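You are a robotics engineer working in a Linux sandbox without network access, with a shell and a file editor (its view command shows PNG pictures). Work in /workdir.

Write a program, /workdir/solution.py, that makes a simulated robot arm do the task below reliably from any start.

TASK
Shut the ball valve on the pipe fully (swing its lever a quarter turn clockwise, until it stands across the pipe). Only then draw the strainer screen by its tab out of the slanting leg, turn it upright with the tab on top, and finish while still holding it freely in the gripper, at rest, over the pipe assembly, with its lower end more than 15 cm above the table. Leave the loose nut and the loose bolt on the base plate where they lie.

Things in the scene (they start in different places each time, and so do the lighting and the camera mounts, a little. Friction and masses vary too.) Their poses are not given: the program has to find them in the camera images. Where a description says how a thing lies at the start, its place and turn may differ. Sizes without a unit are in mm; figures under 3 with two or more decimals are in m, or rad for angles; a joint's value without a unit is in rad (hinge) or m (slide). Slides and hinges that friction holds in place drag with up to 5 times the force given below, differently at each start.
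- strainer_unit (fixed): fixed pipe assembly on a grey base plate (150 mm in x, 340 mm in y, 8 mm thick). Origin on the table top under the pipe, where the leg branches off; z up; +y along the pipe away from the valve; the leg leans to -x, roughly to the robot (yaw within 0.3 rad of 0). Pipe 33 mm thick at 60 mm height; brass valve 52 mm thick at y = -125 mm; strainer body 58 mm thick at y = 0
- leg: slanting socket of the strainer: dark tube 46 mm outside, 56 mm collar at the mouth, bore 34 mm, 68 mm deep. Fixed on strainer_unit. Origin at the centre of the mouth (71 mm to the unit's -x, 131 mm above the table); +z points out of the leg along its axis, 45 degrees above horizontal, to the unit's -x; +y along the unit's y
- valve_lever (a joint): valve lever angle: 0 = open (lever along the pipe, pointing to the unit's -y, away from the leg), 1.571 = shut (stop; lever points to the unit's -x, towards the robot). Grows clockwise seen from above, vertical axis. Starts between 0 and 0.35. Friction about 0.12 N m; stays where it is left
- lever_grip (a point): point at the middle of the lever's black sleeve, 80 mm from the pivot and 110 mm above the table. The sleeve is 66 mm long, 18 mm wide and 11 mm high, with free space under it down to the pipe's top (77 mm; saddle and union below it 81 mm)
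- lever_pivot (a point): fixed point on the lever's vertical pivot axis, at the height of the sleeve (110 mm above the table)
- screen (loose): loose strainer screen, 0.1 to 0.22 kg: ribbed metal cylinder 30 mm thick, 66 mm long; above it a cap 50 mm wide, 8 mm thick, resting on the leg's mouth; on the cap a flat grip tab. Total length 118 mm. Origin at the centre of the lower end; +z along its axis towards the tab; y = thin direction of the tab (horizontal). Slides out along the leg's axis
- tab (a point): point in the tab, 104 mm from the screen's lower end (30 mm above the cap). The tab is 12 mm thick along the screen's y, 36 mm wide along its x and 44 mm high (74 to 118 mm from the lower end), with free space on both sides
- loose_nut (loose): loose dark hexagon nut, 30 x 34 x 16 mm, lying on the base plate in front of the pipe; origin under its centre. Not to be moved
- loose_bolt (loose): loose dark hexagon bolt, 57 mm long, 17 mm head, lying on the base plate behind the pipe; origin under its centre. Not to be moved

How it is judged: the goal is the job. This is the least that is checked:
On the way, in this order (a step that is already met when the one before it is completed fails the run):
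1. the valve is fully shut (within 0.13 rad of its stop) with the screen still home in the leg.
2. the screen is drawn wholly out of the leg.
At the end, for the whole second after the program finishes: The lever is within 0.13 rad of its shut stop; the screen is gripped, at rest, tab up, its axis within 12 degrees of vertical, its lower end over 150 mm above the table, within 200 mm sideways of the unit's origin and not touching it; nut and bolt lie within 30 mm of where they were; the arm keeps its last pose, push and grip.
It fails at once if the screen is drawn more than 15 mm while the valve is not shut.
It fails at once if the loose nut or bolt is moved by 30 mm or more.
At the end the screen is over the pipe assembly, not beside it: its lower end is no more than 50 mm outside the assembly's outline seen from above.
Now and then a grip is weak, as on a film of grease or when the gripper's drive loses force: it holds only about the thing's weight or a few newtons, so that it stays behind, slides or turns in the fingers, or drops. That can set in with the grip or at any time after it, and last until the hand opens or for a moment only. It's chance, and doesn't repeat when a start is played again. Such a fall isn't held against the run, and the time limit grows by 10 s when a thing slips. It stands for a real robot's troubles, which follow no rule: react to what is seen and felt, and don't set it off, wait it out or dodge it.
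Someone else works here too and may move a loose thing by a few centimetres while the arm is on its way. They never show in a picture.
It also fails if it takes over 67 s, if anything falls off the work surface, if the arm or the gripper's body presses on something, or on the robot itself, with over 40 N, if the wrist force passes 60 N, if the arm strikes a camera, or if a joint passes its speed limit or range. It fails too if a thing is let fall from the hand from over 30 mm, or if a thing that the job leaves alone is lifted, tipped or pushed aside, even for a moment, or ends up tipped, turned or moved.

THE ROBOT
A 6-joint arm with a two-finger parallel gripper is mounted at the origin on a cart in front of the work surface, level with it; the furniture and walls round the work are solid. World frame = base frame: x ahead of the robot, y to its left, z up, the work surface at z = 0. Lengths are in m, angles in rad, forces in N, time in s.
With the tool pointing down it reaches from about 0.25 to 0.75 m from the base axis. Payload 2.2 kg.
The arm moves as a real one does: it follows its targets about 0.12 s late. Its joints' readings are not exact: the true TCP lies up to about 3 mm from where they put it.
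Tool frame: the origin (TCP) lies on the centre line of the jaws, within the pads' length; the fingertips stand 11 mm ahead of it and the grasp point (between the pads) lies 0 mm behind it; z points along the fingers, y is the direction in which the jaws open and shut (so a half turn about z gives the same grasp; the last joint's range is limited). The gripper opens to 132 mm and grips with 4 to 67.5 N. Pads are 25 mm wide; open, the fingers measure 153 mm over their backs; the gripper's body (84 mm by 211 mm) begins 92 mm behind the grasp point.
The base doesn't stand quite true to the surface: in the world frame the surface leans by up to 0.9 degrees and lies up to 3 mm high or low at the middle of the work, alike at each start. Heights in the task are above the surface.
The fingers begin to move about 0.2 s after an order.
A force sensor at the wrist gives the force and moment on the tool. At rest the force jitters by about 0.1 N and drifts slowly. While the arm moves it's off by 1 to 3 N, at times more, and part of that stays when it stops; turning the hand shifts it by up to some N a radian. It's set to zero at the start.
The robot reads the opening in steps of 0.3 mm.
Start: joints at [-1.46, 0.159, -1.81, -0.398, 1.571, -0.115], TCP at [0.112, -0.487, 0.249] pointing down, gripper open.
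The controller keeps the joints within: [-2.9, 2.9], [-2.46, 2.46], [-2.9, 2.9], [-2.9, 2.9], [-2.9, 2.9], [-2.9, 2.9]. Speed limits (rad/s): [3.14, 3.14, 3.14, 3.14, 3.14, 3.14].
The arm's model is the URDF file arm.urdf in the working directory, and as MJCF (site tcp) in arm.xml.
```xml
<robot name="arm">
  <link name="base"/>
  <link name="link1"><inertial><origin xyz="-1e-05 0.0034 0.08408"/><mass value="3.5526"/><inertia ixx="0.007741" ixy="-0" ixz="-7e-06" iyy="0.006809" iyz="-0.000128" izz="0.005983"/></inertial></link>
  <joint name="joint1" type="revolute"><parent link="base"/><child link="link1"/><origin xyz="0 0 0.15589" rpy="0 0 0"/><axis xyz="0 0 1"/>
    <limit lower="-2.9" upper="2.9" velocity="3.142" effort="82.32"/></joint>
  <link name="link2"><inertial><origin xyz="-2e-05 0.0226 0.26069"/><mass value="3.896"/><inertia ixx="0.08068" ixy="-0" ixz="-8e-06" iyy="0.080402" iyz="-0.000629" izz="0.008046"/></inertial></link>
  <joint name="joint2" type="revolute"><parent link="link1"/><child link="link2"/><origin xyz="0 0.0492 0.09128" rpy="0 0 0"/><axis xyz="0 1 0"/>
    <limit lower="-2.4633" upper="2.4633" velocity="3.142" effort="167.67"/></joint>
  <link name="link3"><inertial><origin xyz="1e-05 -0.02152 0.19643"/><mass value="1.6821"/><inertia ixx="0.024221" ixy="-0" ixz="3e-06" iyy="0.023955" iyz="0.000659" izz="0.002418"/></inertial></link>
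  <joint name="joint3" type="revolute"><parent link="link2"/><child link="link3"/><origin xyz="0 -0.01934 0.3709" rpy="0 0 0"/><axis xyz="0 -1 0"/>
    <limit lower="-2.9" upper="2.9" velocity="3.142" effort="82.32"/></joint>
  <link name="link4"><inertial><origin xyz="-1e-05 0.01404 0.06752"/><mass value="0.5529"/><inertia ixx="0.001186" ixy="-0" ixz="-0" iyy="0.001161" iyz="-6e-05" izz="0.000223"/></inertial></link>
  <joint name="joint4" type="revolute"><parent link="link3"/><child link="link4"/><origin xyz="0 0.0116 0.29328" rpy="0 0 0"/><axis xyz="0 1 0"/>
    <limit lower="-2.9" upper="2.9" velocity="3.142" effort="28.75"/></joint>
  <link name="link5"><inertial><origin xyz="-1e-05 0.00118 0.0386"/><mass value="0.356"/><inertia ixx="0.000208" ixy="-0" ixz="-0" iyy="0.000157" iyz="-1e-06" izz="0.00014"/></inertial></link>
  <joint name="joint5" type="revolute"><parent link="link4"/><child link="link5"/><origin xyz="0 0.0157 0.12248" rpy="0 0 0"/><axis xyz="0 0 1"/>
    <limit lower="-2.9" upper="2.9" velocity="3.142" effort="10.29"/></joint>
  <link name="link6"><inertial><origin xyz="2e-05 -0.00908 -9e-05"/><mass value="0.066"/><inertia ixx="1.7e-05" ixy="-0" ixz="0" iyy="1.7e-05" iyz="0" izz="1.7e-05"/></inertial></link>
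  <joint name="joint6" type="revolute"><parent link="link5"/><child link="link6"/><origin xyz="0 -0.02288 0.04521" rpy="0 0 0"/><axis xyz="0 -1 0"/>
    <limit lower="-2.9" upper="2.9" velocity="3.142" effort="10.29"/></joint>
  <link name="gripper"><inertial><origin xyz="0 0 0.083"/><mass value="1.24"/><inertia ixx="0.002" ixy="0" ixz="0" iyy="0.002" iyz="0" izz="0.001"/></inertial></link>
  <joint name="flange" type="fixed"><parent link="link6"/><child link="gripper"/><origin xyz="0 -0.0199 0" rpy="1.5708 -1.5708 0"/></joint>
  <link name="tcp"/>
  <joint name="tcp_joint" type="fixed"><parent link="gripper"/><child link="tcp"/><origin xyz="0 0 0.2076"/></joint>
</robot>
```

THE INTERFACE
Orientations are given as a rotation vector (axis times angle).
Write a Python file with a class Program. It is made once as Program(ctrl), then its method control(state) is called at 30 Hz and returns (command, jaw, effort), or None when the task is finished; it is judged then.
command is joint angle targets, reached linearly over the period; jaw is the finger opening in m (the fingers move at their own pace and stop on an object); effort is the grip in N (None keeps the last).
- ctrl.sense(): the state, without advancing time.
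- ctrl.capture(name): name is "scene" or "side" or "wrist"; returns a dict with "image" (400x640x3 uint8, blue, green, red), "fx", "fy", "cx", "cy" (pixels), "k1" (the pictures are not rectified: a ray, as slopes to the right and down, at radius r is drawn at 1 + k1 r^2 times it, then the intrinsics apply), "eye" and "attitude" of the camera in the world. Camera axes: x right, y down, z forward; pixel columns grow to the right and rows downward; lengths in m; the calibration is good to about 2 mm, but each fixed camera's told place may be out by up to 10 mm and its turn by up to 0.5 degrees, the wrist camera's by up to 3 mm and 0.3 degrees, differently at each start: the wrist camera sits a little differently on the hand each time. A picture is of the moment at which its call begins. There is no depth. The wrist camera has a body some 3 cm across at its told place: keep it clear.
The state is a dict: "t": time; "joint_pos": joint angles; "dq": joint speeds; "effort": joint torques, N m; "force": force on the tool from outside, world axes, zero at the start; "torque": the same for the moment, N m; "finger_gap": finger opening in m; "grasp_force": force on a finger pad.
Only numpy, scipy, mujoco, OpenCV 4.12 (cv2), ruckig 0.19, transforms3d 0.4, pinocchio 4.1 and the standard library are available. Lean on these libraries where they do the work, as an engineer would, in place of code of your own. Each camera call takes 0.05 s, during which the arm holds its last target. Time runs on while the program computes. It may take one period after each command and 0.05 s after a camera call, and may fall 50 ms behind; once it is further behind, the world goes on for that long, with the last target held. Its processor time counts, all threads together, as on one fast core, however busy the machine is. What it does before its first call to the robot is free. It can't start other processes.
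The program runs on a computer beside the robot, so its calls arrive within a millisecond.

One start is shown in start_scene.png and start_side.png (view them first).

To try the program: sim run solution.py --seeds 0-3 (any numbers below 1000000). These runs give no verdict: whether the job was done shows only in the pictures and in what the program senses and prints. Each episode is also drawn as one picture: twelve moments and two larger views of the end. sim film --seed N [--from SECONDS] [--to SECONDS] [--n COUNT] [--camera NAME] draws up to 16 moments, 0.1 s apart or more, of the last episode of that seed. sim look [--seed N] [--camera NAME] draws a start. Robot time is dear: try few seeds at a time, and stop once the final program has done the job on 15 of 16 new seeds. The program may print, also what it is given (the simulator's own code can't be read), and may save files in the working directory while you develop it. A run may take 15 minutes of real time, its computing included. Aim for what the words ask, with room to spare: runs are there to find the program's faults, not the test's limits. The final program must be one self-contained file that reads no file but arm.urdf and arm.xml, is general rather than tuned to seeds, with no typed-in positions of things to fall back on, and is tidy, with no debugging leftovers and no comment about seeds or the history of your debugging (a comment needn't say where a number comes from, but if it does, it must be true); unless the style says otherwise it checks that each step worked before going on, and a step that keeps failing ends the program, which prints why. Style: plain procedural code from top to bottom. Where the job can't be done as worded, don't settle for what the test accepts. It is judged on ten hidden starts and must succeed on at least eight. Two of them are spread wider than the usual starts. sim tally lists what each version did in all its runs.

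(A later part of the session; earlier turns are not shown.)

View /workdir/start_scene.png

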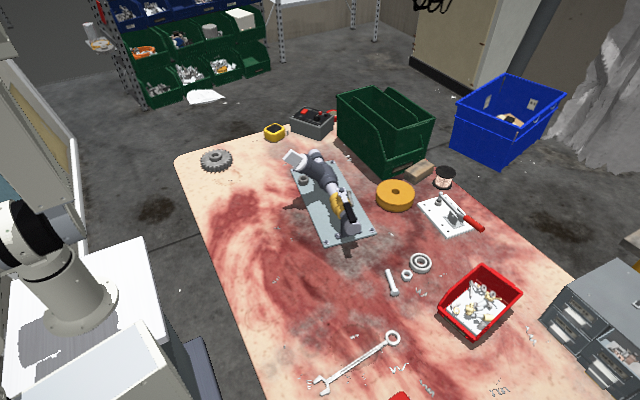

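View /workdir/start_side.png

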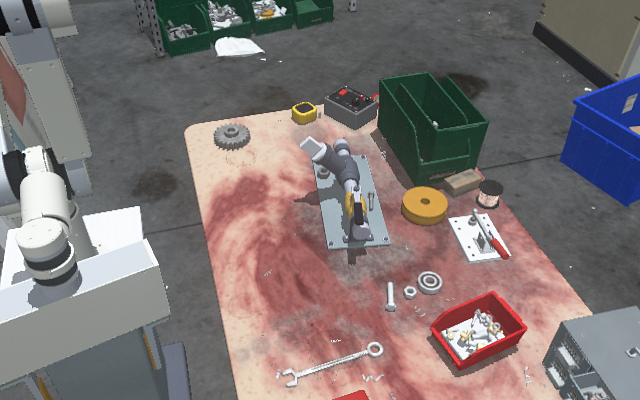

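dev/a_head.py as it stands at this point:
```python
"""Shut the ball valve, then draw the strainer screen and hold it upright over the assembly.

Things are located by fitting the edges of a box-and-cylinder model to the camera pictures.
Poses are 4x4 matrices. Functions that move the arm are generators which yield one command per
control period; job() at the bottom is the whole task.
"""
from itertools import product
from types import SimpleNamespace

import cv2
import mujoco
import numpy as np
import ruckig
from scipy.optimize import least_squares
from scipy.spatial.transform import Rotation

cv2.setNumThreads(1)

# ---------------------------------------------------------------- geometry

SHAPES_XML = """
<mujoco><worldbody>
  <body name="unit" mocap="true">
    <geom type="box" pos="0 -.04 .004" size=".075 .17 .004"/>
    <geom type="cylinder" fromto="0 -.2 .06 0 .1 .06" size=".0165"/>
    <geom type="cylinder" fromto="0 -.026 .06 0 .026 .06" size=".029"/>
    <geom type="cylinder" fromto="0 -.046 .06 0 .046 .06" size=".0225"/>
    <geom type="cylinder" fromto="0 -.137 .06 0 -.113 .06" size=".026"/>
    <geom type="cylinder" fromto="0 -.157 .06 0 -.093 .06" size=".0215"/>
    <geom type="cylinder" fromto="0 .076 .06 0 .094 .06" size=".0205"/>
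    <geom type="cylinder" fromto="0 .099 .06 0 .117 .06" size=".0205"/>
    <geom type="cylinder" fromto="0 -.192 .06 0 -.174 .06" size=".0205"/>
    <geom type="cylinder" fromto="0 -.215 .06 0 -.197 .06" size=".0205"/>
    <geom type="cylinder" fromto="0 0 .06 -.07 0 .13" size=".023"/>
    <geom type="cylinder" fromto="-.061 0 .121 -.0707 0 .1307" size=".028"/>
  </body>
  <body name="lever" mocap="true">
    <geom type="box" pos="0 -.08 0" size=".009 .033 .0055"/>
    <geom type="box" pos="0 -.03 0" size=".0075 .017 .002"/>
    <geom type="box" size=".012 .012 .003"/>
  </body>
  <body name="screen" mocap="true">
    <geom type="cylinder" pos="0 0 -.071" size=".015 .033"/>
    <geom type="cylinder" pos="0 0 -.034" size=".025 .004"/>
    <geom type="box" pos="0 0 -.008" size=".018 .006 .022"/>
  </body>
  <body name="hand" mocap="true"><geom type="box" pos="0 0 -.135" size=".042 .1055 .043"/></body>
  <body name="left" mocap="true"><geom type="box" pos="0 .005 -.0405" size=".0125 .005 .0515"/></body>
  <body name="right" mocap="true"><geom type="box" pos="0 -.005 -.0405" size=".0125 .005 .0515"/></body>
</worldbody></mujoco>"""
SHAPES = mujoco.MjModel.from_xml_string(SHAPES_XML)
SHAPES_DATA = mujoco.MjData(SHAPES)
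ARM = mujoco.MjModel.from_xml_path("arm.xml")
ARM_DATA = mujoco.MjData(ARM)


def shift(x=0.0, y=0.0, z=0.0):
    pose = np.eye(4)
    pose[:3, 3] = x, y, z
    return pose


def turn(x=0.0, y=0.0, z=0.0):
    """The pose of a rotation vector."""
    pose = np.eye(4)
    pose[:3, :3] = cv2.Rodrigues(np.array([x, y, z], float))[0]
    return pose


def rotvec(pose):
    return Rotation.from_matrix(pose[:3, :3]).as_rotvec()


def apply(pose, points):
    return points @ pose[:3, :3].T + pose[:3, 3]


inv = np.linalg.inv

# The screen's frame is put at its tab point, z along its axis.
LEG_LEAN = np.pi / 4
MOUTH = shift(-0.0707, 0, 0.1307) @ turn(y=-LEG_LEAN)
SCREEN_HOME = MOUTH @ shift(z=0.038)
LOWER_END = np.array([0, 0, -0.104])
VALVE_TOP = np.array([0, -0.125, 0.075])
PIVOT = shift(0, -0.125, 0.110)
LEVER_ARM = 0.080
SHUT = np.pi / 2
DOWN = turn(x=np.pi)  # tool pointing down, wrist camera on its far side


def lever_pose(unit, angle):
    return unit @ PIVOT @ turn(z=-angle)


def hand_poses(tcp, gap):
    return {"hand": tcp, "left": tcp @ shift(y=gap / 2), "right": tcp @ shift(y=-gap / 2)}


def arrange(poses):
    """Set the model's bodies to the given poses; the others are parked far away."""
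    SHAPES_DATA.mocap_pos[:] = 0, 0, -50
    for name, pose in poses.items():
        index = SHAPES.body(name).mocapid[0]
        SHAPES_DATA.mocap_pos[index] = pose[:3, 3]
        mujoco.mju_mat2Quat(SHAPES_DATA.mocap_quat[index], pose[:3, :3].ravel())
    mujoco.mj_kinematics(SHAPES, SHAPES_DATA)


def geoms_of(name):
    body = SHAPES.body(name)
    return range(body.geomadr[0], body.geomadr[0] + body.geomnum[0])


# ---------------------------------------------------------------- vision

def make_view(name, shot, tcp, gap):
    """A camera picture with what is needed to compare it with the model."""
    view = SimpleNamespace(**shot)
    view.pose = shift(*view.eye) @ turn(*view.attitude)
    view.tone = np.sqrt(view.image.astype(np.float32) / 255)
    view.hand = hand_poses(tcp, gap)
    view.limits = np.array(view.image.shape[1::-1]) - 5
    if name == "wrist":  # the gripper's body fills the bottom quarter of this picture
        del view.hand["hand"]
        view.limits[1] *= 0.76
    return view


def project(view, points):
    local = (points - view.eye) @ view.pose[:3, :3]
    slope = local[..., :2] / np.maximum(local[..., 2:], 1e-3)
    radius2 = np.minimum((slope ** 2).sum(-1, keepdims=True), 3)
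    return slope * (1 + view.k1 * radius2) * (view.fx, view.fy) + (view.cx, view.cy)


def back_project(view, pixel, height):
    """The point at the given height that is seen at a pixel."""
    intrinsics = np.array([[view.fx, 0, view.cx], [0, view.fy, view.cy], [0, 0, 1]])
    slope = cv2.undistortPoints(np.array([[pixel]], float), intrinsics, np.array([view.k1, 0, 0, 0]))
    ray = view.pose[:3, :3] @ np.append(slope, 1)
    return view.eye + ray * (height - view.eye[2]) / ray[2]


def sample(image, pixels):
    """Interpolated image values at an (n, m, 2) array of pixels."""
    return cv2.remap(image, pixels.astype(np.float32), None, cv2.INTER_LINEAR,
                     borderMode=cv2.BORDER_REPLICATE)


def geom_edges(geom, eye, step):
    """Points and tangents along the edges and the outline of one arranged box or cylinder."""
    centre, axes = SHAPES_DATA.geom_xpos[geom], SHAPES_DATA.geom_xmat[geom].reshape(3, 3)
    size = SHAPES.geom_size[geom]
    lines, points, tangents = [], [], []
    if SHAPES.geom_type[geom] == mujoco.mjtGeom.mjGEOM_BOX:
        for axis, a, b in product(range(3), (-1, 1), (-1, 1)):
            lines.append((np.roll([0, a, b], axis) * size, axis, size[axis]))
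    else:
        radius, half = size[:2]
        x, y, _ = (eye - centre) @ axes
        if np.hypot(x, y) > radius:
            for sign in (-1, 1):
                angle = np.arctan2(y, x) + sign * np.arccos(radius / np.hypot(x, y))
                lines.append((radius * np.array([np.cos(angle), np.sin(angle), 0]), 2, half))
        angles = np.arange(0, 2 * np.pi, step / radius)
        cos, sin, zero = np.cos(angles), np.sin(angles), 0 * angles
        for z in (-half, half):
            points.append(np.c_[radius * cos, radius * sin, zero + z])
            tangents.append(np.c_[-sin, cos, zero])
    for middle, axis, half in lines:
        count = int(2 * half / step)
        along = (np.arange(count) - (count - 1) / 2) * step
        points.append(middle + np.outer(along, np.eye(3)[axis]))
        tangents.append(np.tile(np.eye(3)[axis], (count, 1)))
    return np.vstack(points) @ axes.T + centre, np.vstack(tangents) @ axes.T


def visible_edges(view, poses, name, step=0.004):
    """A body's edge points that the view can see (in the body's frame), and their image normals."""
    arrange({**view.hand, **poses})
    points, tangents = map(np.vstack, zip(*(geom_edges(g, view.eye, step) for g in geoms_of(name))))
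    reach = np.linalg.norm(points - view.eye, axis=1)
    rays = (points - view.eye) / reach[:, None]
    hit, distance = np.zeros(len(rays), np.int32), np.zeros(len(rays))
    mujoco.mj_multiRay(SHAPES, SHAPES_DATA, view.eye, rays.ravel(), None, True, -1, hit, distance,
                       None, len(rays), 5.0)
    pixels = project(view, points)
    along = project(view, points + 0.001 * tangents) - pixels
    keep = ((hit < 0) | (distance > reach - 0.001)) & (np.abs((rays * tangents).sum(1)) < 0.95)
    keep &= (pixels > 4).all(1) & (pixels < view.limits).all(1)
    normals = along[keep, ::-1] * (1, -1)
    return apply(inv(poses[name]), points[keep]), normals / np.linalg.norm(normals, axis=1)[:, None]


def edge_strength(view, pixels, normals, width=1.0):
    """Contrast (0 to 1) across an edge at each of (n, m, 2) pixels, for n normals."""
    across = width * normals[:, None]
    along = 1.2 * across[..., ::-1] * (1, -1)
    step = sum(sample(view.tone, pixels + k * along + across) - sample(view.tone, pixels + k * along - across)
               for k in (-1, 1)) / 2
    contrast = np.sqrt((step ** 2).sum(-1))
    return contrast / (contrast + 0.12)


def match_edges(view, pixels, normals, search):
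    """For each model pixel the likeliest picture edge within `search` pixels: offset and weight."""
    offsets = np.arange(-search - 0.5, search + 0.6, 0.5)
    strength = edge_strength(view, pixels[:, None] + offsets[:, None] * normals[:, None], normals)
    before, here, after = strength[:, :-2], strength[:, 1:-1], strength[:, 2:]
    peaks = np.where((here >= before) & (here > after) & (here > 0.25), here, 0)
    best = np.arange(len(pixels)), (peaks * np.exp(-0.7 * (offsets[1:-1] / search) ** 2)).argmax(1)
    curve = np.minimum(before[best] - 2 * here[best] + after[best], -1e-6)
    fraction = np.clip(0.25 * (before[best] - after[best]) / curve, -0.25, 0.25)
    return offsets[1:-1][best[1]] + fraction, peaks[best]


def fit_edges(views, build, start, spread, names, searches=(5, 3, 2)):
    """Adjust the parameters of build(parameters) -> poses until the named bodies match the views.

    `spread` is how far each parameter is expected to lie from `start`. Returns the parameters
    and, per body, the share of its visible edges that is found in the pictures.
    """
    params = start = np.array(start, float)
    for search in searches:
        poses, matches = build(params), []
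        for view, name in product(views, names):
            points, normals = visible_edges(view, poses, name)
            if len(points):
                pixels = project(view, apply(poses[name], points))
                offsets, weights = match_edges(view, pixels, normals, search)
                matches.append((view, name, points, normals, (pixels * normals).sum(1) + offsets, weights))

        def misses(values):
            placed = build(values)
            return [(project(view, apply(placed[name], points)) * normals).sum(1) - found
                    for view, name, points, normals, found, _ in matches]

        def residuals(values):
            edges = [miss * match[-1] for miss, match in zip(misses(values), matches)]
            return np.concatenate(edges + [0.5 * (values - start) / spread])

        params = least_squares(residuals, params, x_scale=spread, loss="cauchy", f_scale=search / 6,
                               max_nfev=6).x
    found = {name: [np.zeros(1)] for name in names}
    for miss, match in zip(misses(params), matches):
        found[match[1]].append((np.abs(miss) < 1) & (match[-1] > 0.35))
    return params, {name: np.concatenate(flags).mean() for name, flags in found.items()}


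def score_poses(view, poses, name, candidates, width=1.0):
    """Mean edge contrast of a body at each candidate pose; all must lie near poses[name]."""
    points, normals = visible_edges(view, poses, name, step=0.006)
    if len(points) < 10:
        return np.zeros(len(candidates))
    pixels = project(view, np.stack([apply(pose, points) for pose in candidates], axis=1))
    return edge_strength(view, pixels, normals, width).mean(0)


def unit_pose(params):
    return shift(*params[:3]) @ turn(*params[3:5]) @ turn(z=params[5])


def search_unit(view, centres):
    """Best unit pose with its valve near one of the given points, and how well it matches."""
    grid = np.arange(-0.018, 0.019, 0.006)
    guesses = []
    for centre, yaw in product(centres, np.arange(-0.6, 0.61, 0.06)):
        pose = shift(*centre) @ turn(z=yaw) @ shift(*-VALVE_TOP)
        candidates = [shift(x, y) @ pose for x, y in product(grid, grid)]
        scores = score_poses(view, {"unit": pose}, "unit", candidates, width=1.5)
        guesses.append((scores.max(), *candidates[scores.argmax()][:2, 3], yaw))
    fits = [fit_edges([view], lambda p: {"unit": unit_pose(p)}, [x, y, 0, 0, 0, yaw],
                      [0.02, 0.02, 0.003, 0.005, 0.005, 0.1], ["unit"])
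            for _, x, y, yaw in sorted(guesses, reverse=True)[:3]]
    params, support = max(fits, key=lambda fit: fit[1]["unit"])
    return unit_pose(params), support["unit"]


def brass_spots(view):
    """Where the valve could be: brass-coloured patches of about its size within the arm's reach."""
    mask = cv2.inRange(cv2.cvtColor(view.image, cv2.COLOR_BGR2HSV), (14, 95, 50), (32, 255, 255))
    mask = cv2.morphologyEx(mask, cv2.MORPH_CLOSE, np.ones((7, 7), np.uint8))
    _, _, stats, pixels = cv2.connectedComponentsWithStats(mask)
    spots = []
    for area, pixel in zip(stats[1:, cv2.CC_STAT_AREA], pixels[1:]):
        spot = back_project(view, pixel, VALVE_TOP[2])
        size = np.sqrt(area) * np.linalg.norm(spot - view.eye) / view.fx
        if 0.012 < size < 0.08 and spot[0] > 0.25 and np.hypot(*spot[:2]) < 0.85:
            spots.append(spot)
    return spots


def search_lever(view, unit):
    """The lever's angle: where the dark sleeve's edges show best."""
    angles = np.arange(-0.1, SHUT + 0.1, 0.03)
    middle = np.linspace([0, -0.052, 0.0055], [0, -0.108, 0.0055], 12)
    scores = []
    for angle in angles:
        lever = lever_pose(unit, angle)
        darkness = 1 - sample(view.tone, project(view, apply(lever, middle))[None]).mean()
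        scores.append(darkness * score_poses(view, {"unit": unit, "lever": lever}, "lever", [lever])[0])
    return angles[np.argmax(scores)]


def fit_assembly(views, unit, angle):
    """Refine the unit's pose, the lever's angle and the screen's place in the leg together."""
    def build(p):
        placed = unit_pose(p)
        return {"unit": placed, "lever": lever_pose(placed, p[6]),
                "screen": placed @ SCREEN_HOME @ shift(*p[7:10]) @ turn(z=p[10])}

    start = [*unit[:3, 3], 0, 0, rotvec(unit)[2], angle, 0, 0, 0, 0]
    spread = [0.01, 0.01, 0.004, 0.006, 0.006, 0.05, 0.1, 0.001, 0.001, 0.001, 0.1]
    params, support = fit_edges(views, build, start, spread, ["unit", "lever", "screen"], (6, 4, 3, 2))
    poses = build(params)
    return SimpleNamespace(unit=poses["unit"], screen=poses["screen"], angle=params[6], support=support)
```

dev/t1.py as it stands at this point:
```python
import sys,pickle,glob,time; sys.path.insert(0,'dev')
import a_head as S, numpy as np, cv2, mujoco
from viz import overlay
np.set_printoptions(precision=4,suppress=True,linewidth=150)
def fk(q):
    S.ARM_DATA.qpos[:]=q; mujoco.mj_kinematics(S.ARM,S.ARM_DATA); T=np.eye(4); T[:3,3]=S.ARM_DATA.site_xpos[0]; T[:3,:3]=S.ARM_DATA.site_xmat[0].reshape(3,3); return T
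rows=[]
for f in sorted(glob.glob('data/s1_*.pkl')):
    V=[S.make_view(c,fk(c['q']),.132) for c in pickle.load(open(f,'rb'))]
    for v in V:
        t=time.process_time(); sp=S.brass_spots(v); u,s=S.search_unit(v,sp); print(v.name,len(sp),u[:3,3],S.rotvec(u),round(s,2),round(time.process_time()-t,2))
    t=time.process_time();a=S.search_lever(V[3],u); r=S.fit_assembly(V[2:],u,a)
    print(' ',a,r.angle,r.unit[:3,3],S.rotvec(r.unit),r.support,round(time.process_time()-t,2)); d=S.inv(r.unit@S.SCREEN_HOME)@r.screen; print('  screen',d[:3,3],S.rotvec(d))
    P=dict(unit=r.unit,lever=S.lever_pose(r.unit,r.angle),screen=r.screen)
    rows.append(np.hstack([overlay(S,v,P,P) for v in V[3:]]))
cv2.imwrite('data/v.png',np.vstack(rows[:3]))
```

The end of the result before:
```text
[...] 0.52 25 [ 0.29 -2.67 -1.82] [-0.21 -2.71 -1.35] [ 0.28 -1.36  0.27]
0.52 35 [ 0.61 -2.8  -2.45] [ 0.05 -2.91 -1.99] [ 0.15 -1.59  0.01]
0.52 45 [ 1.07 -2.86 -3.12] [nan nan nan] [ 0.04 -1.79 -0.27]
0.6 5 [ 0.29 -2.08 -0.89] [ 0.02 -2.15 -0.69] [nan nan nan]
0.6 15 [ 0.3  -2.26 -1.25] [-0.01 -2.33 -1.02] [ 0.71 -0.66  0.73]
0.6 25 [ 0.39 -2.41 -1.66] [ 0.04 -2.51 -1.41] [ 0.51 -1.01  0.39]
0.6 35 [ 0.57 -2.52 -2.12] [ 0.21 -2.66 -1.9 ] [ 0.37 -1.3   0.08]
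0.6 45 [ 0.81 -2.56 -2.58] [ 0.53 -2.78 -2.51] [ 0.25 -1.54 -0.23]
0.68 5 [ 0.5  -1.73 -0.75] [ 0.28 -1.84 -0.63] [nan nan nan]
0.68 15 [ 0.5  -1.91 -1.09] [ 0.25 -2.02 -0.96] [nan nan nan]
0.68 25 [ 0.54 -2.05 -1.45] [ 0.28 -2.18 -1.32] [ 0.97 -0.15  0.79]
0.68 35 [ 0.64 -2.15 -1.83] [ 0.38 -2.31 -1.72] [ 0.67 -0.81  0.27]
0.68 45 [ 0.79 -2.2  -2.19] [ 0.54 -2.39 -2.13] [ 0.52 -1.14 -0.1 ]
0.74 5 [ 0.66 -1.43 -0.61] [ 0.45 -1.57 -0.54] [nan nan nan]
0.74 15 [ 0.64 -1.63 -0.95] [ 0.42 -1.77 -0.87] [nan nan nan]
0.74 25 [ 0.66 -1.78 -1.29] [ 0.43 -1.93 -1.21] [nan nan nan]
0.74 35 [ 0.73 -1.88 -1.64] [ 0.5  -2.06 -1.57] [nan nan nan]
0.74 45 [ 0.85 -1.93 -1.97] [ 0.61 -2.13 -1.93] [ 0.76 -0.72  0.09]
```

```bash
cd /workdir; sed -i 's/pos="0 -.04 .004"/pos="0 -.035 .004"/' dev/a_head.py; cat > dev/b_motion.py <<'E'


# ---------------------------------------------------------------- arm

PERIOD = 1 / 30
OPEN = 0.132
READY = np.array([0, 0.1, -1.7, -0.3, np.pi / 2, 0])  # elbow up, tool down: seeds the inverse kinematics
robot = SimpleNamespace(ctrl=None, state=None, joints=None, jaw=OPEN, effort=20.0)


class Failure(Exception):
    """A step cannot be done; the program ends with this reason."""


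def forward(joints):
    ARM_DATA.qpos[:] = joints
    mujoco.mj_kinematics(ARM, ARM_DATA)
    pose = shift(*ARM_DATA.site_xpos[0])
    pose[:3, :3] = ARM_DATA.site_xmat[0].reshape(3, 3)
    return pose


def solve(pose, joints):
    """Joint angles for a tool pose, found from a nearby guess; None if it is out of reach."""
    joints, jacobian = np.array(joints, float), np.zeros((6, 6))
    for _ in range(40):
        now = forward(joints)
        error = np.r_[pose[:3, 3] - now[:3, 3], rotvec(pose @ inv(now))]
        if np.abs(error).max() < 1e-5:
            return joints if (np.abs(joints) < ARM.jnt_range[:, 1] - 0.05).all() else None
        mujoco.mj_comPos(ARM, ARM_DATA)
        mujoco.mj_jacSite(ARM, ARM_DATA, jacobian[:3], jacobian[3:], 0)
        step = jacobian.T @ np.linalg.solve(jacobian @ jacobian.T + 1e-5 * np.eye(6), error)
        joints += step * min(1, 0.4 / np.abs(step).max())
    return None


def comfort(joints):
    """Margin in rad from a folded or stretched elbow and from a cramped or singular wrist."""
    if joints is None:
        return -np.inf
    return min(joints[2] + 2.7, -0.45 - joints[2], joints[3] + 2.0, 1.4 - joints[3],
               joints[4] - 0.4, 2.74 - joints[4])


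def commanded():
    return forward(robot.joints)


def measured():
    return forward(robot.state["joint_pos"])


def wait(seconds):
    for _ in range(round(seconds / PERIOD)):
        yield


def settle():
    yield from wait(0.2)
    for _ in range(30):
        if np.abs(robot.state["dq"]).max() < 0.01:
            return
        yield


def look(name="wrist"):
    return make_view(name, robot.ctrl.capture(name), measured(), robot.state["finger_gap"])


def ramp(cruise, rise=0.3):
    """Smooth progress from 0 to 1 per period, for a move that takes `cruise` seconds at full speed."""
    request, trajectory = ruckig.InputParameter(1), ruckig.Trajectory(1)
    speed = 1 / max(cruise, 0.02)
    request.current_position, request.target_position = [0.0], [1.0]
    request.max_velocity, request.max_acceleration = [speed], [speed / rise]
    request.max_jerk = [speed / rise / 0.15]
    ruckig.Ruckig(1).calculate(request, trajectory)
    times = np.arange(PERIOD, trajectory.duration, PERIOD)
    return [trajectory.at_time(t)[0][0] for t in times] + [1.0]


def aim(pose):
    joints = solve(pose, robot.joints)
    if joints is None or np.abs(joints - robot.joints).max() > 2.8 * PERIOD:
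        raise Failure("the arm cannot follow the path")
    robot.joints = joints


def swing_to(pose):
    """A free move in joint space."""
    start, goal = robot.joints, solve(pose, READY)
    if goal is None:
        raise Failure("the work is out of reach")
    for progress in ramp(np.abs(goal - start).max() / 1.4):
        robot.joints = start + progress * (goal - start)
        yield


def follow(path, cruise, give=None, limit=20.0, stop=None):
    """Move the tool along path(0..1). Returns False if `limit` newtons or stop() cut it short.

    give(progress) names the directions (rows) in which the hand yields to contact forces.
    """
    rest, offset = robot.state["force"].copy(), np.zeros(3)
    if give:
        rest = robot.unloaded
    for progress in ramp(cruise):
        force = robot.state["force"] - rest
        if np.linalg.norm(force) > limit or (stop and stop()):
            robot.joints = robot.state["joint_pos"].copy()
            return False
        if give:
            push = give(progress) @ force
            offset += np.clip(0.0005 * (push - np.clip(push, -3, 3)), -0.01, 0.01) @ give(progress) * PERIOD
        aim(shift(*offset) @ path(progress))
        yield
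    return True


def move_to(goal, speed=0.25, **guards):
    """A straight move of the tool; see follow()."""
    start = commanded()
    travel, twist = goal[:3, 3] - start[:3, 3], rotvec(inv(start) @ goal)
    cruise = max(np.linalg.norm(travel) / speed, np.linalg.norm(twist) / min(1.3, 6 * speed))
    return (yield from follow(lambda s: shift(*s * travel) @ start @ turn(*s * twist), cruise, **guards))


def travel_to(goal, speed=0.25):
    """A straight move that should touch nothing."""
    if not (yield from move_to(goal, speed)):
        raise Failure("the hand met an obstacle")


def open_hand(gap):
    robot.jaw = gap
    for _ in range(45):
        if abs(robot.state["finger_gap"] - gap) < 0.004:
            return
        yield


def close_hand(effort, directions):
    """Close the fingers lightly while the hand yields to centre itself, then grip. Returns the gap."""
    here, axes = commanded(), np.array(directions)
    robot.unloaded = robot.state["force"].copy()
    robot.jaw, robot.effort = 0.0, 12.0
    yield from follow(lambda s: here, 0.5, give=lambda s: axes, limit=40)
    here, robot.effort = commanded(), effort
    yield from follow(lambda s: here, 0.2, give=lambda s: axes, limit=40)
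    return robot.state["finger_gap"]
E
cat > dev/c_job.py <<'E'


def find_assembly():
    guesses = []
    for name in ("side", "scene"):
        view = look(name)
        spots = brass_spots(view)
        if spots:
            guesses.append(search_unit(view, spots))
    unit, support = max(guesses, key=lambda g: g[1])
    print(support)
    over = shift(*apply(unit, np.array([-0.09, -0.03, 0]))[:2], 0.25) @ turn(z=rotvec(unit)[2]) @ DOWN
    yield from swing_to(over)
    yield from settle()
    views = [look()]
    unit, support = search_unit(views[0], [apply(unit, VALVE_TOP) + (x, y, 0) for x, y in [(0, 0)]])
    yield from travel_to(shift(0.06, -0.06, -0.02) @ over)
    yield from settle()
    views.append(look())
    seen = fit_assembly(views, unit, search_lever(views[1], unit))
    return seen


def job():
    seen = yield from find_assembly()
    print(seen, robot.state["t"])
    unit = seen.unit
    grip = lambda a: lever_pose(unit, a) @ shift(y=-LEVER_ARM) @ turn(z=np.pi / 2) @ DOWN
    robot.jaw = 0.055
    yield from travel_to(shift(z=0.11) @ grip(seen.angle))
    yield from travel_to(grip(seen.angle), 0.15)
    yield from settle()
    gap = yield from close_hand(25, [])if False else close_hand(25, [commanded()[:3, 0]])
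    print("gap", gap, robot.state["t"])
    a0, a1 = seen.angle, SHUT - 0.08
    yield from follow(lambda s: grip(a0 + s * (a1 - a0)), (a1 - a0) / 0.8, give=lambda s: grip(a0 + s * (a1 - a0))[:3, [0, 2]].T, limit=35)
    yield from settle()
    print("creep", robot.state["t"])
    a0, a1 = a1, SHUT + 0.1
    off = commanded() @ inv(grip(a0))
    ok = yield from follow(lambda s: off @ grip(a0 + s * (a1 - a0)), (a1 - a0) / 0.12, give=lambda s: grip(a0 + s * (a1 - a0))[:3, [0, 2]].T, limit=16)
    print("stop", ok, np.pi / 2 - rotvec(inv(unit) @ measured() @ DOWN)[2], robot.state["t"])
    yield from open_hand(0.05)
    yield from travel_to(shift(z=0.12) @ commanded())
    yield from travel_to(unit @ shift(-0.09, -0.05, 0.24) @ DOWN)
    yield from settle()
    view = look()
    again = fit_assembly([view], unit, search_lever(view, unit))
    print(again, robot.state["t"])
    screen = seen.screen
    end = unit @ shift(-0.05, 0, 0.29)
    def margin(a):
        hold = turn(y=a) @ DOWN
        return min(comfort(solve(p @ hold, READY)) for p in (screen, screen @ shift(z=0.085), end))
    a = max(np.radians(np.arange(0, 51, 5)), key=margin)
    print("slant", np.degrees(a), margin(a))
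    hold = turn(y=a) @ DOWN
    yield from travel_to(screen @ hold @ shift(z=-0.06))
    yield from settle()
    look()
    yield from travel_to(screen @ hold, 0.1)
    yield from settle()
    side = screen[:3, :2].T
    gap = yield from close_hand(60, side)
    print("gap", gap, robot.state["t"])
    look()
    axis = (unit @ MOUTH)[:3, 2]
    for d in (0.03, 0.055):
        ok = yield from move_to(shift(*d * axis) @ commanded(), 0.05, give=lambda s: side, limit=35)
        yield from settle()
        look(); print(ok, robot.state["t"])
    yield from travel_to(end @ hold, 0.12)
    yield from settle()
    look(); look("side"); look("scene")
    yield from wait(1)
    look()


class Program:
    def __init__(self, ctrl):
        robot.ctrl = ctrl
        self.steps = job()

    def control(self, state):
        robot.state = state
        if robot.joints is None:
            robot.joints = state["joint_pos"].copy()
        try:
            next(self.steps)
        except StopIteration:
            return None
        except Failure as reason:
            print("Stopped:", reason)
            return None
        return robot.joints, robot.jaw, robot.effort
E
cat > dev/z_log.py <<'E'


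import pickle, time as _time
np.set_printoptions(precision=4, suppress=True, linewidth=170)
_LOG = {"views": [], "ticks": []}
_look = look
def look(name="wrist"):
    v = _look(name)
    _LOG["views"].append(dict(name=name, t=robot.state["t"], tcp=measured(), gap=robot.state["finger_gap"],
        shot={k: getattr(v, k) for k in ("image", "fx", "fy", "cx", "cy", "k1", "eye", "attitude")}))
    return v
_Base = Program
class Program(_Base):
    def control(self, state):
        r = super().control(state)
        _LOG["ticks"].append(dict(state, tcp=measured(), cmd=commanded(), jaw=robot.jaw))
        if r is None:
            name = f"data/run_{_time.time_ns() // 10**6 % 10**8}_{_LOG['views'][0]['shot']['eye'][0]:.4f}.pkl"
            pickle.dump(_LOG, open(name, "wb")); print(name)
        return r
E
cat > dev/mk.sh <<'E'
cd /workdir; cat dev/a_head.py dev/b_motion.py dev/c_job.py > solution.py; cat solution.py dev/z_log.py > dev/logged.py
E
sh dev/mk.sh; sim run dev/logged.py --seeds 0-1
```

```text
seed 0: ran (26.7 s, 1.32 s of it while the program computed)
  peaks (forces smoothed over 0.04 s; joint_speed as a share of its limit): {'wrist_N': 18.65, 'joint_speed': 0.63}
  printed:
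    0.8017676767676768
    namespace(unit=array([[ 0.959 ,  0.2831,  0.0095,  0.5854],
           [-0.2831,  0.9591, -0.0075, -0.0618],
           [-0.0113,  0.0045,  0.9999, -0.0037],
           [ 0.    ,  0.    ,  0.    ,  1.    ]]), screen=array([[ 0.6822,  0.2896, -0.6714,  0.492 ],
           [-0.2145,  0.9571,  0.1948, -0.0347],
           [ 0.699 ,  0.0111,  0.715 ,  0.1537],
           [ 0.    ,  0.    ,  0.    ,  1.    ]]), angle=np.float64(0.3020550151076253), support={'unit': np.float64(0.7561162079510704), 'lever': np.float64(0.6349809885931559), 'screen': np.float64(0.6194690265486725)}) 3.8
    gap 0.017802 8.4833
    creep 10.65
    stop False 1.638583608008148 12.1833
    namespace(unit=array([[ 0.9589,  0.2834,  0.013 ,  0.5855],
           [-0.2833,  0.959 , -0.0084, -0.0617],
           [-0.0148,  0.0044,  0.9999, -0.0038],
           [ 0.    ,  0.    ,  0.    ,  1.    ]]), screen=array([[ 0.6777,  0.3056, -0.6689,  0.492 ],
           [-0.2373,  0.9518,  0.1944, -0.0339],
           [ 0.696 ,  0.027 ,  0.7175,  0.1512],
           [ 0.    ,  0.    ,  0.    ,  1.    ]]), angle=np.float64(1.5731493120496733), support={'unit': np.float64(0.7558479532163743), 'lever': np.float64(0.46564885496183206), 'screen': np.float64(0.5533980582524272)}) 14.4833
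    slant 25.0 0.26963717931264286
    gap 0.011868 18.9833
    True 20.3
    True 22.1167
    data/run_20236112_0.2630.pkl
seed 1: ran (26.8 s, 1.15 s of it while the program computed)
  peaks (forces smoothed over 0.04 s; joint_speed as a share of its limit): {'wrist_N': 19.44, 'joint_speed': 0.75}
  printed:
    0.7796178343949045
    namespace(unit=array([[ 0.9629, -0.2695,  0.0126,  0.6033],
           [ 0.2695,  0.963 , -0.0023,  0.1714],
           [-0.0115,  0.0057,  0.9999, -0.003 ],
           [ 0.    ,  0.    ,  0.    ,  1.    ]]), screen=array([[ 0.6958, -0.2537, -0.6719,  0.5092],
           [ 0.1669,  0.9671, -0.1923,  0.1446],
           [ 0.6986,  0.0216,  0.7152,  0.1542],
           [ 0.    ,  0.    ,  0.    ,  1.    ]]), angle=np.float64(0.052163111363021084), support={'unit': np.float64(0.7166541070082894), 'lever': np.float64(0.6436781609195402), 'screen': np.float64(0.6699029126213593)}) 3.8833
    gap 0.017802 8.7583
    creep 11.225
    stop False 1.5883913574932962 12.3583
    namespace(unit=array([[ 0.9626, -0.2704,  0.0144,  0.6035],
           [ 0.2705,  0.9627, -0.0019,  0.1713],
           [-0.0134,  0.0057,  0.9999, -0.0032],
           [ 0.    ,  0.    ,  0.    ,  1.    ]]), screen=array([[ 0.6937, -0.2632, -0.6705,  0.5077],
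           [ 0.1799,  0.9646, -0.1926,  0.1458],
           [ 0.6975,  0.0129,  0.7165,  0.1478],
           [ 0.    ,  0.    ,  0.    ,  1.    ]]), angle=np.float64(1.5771322118935112), support={'unit': np.float64(0.6788321167883211), 'lever': np.float64(0.5227272727272727), 'screen': np.float64(0.75)}) 14.6583
    slant 20.0 0.2784833638349813
    gap 0.011868 19.0833
    True 20.4
    True 22.2167
    data/run_20235309_0.2808.pkl
seed 0 drawn, picture: /workdir/pics/film_7_0.png
seed 1 drawn, picture: /workdir/pics/film_7_1.png
2 run
```

View /workdir/pics/film_7_0.png

```bash
cd /workdir; python3 -c "import matplotlib" ; cat > dev/plot.py <<'E'
import sys,pickle,numpy as np,cv2
def plot(f,t0=0,t1=99):
    L=pickle.load(open(f,'rb'))['ticks']; L=[l for l in L if t0<=l['t']<=t1]; t=np.array([l['t'] for l in L])
    W=1800; out=[]
    for name,Y,lo,hi in (('force tool xyz=BGR',[l['tcp'][:3,:3].T@l['force'] for l in L],-15,15),('torque tool',[l['tcp'][:3,:3].T@l['torque'] for l in L],-1.5,1.5),('gap mm(B), grip N(G)',[[l['finger_gap']*1e3,l['grasp_force']] for l in L],0,70)):
        Y=np.array(Y); im=np.full((220,W,3),255,np.uint8); X=lambda t:(t-L[0]['t'])/(L[-1]['t']-L[0]['t'])*(W-1); V=lambda y:(hi-y)/(hi-lo)*219
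        for k in range(int(t[0]),int(t[-1])+1): cv2.line(im,(int(X(k)),0),(int(X(k)),220),(220,)*3); cv2.putText(im,str(k),(int(X(k)),215),0,.4,0)
        for y in np.linspace(lo,hi,7 if lo else 8): cv2.line(im,(0,int(V(y))),(W,int(V(y))),(220,)*3); cv2.putText(im,f'{y:.1f}',(0,int(V(y))),0,.4,0)
        for k in range(Y.shape[1]): cv2.polylines(im,[np.c_[X(t),V(Y[:,k])].astype(np.int32)],False,[(255,0,0),(0,160,0),(0,0,255)][k])
        cv2.putText(im,name,(60,15),0,.5,0); out.append(im)
    return np.vstack(out)
if __name__=='__main__': cv2.imwrite('data/p.png',np.vstack([plot(f) for f in sys.argv[1:]]))
E
python3 dev/plot.py data/run_*; python3 - <<'E'
import pickle,glob,cv2,numpy as np
V=pickle.load(open(sorted(glob.glob('data/run_*'))[1],'rb'))['views']; I=[v['shot']['image'] for v in V[4:13]]
cv2.imwrite('data/v.png',np.vstack([np.hstack(I[k:k+3]) for k in (0,3,6)]))
E
```

View /workdir/data/p.png

View /workdir/data/v.png

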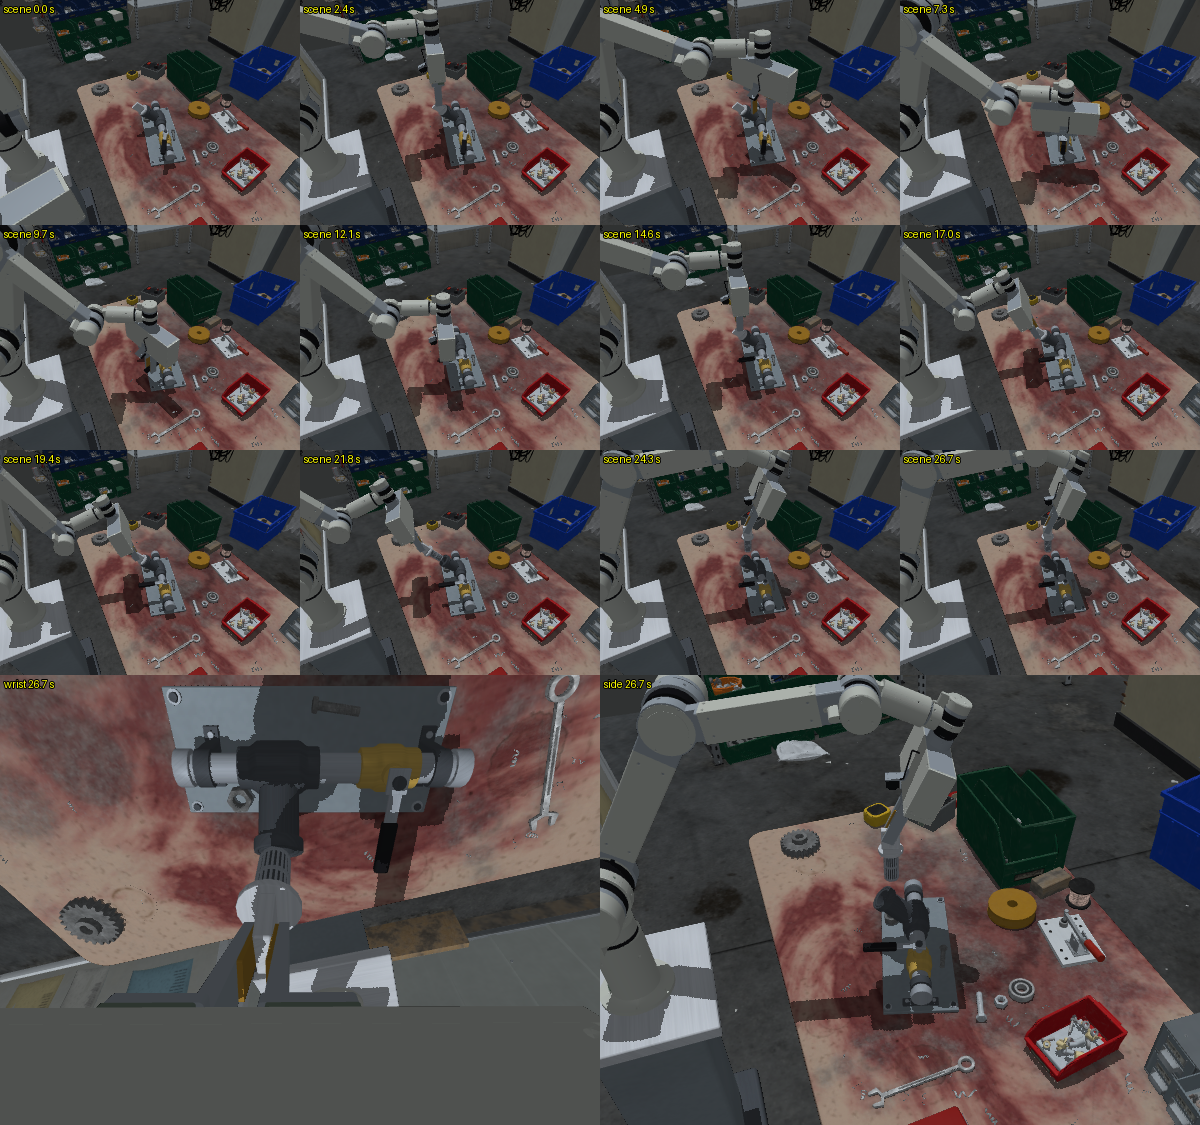

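```text
Traceback (most recent call last):
  File "<string>", line 1, in <module>
    import matplotlib
ModuleNotFoundError: No module named 'matplotlib'
```

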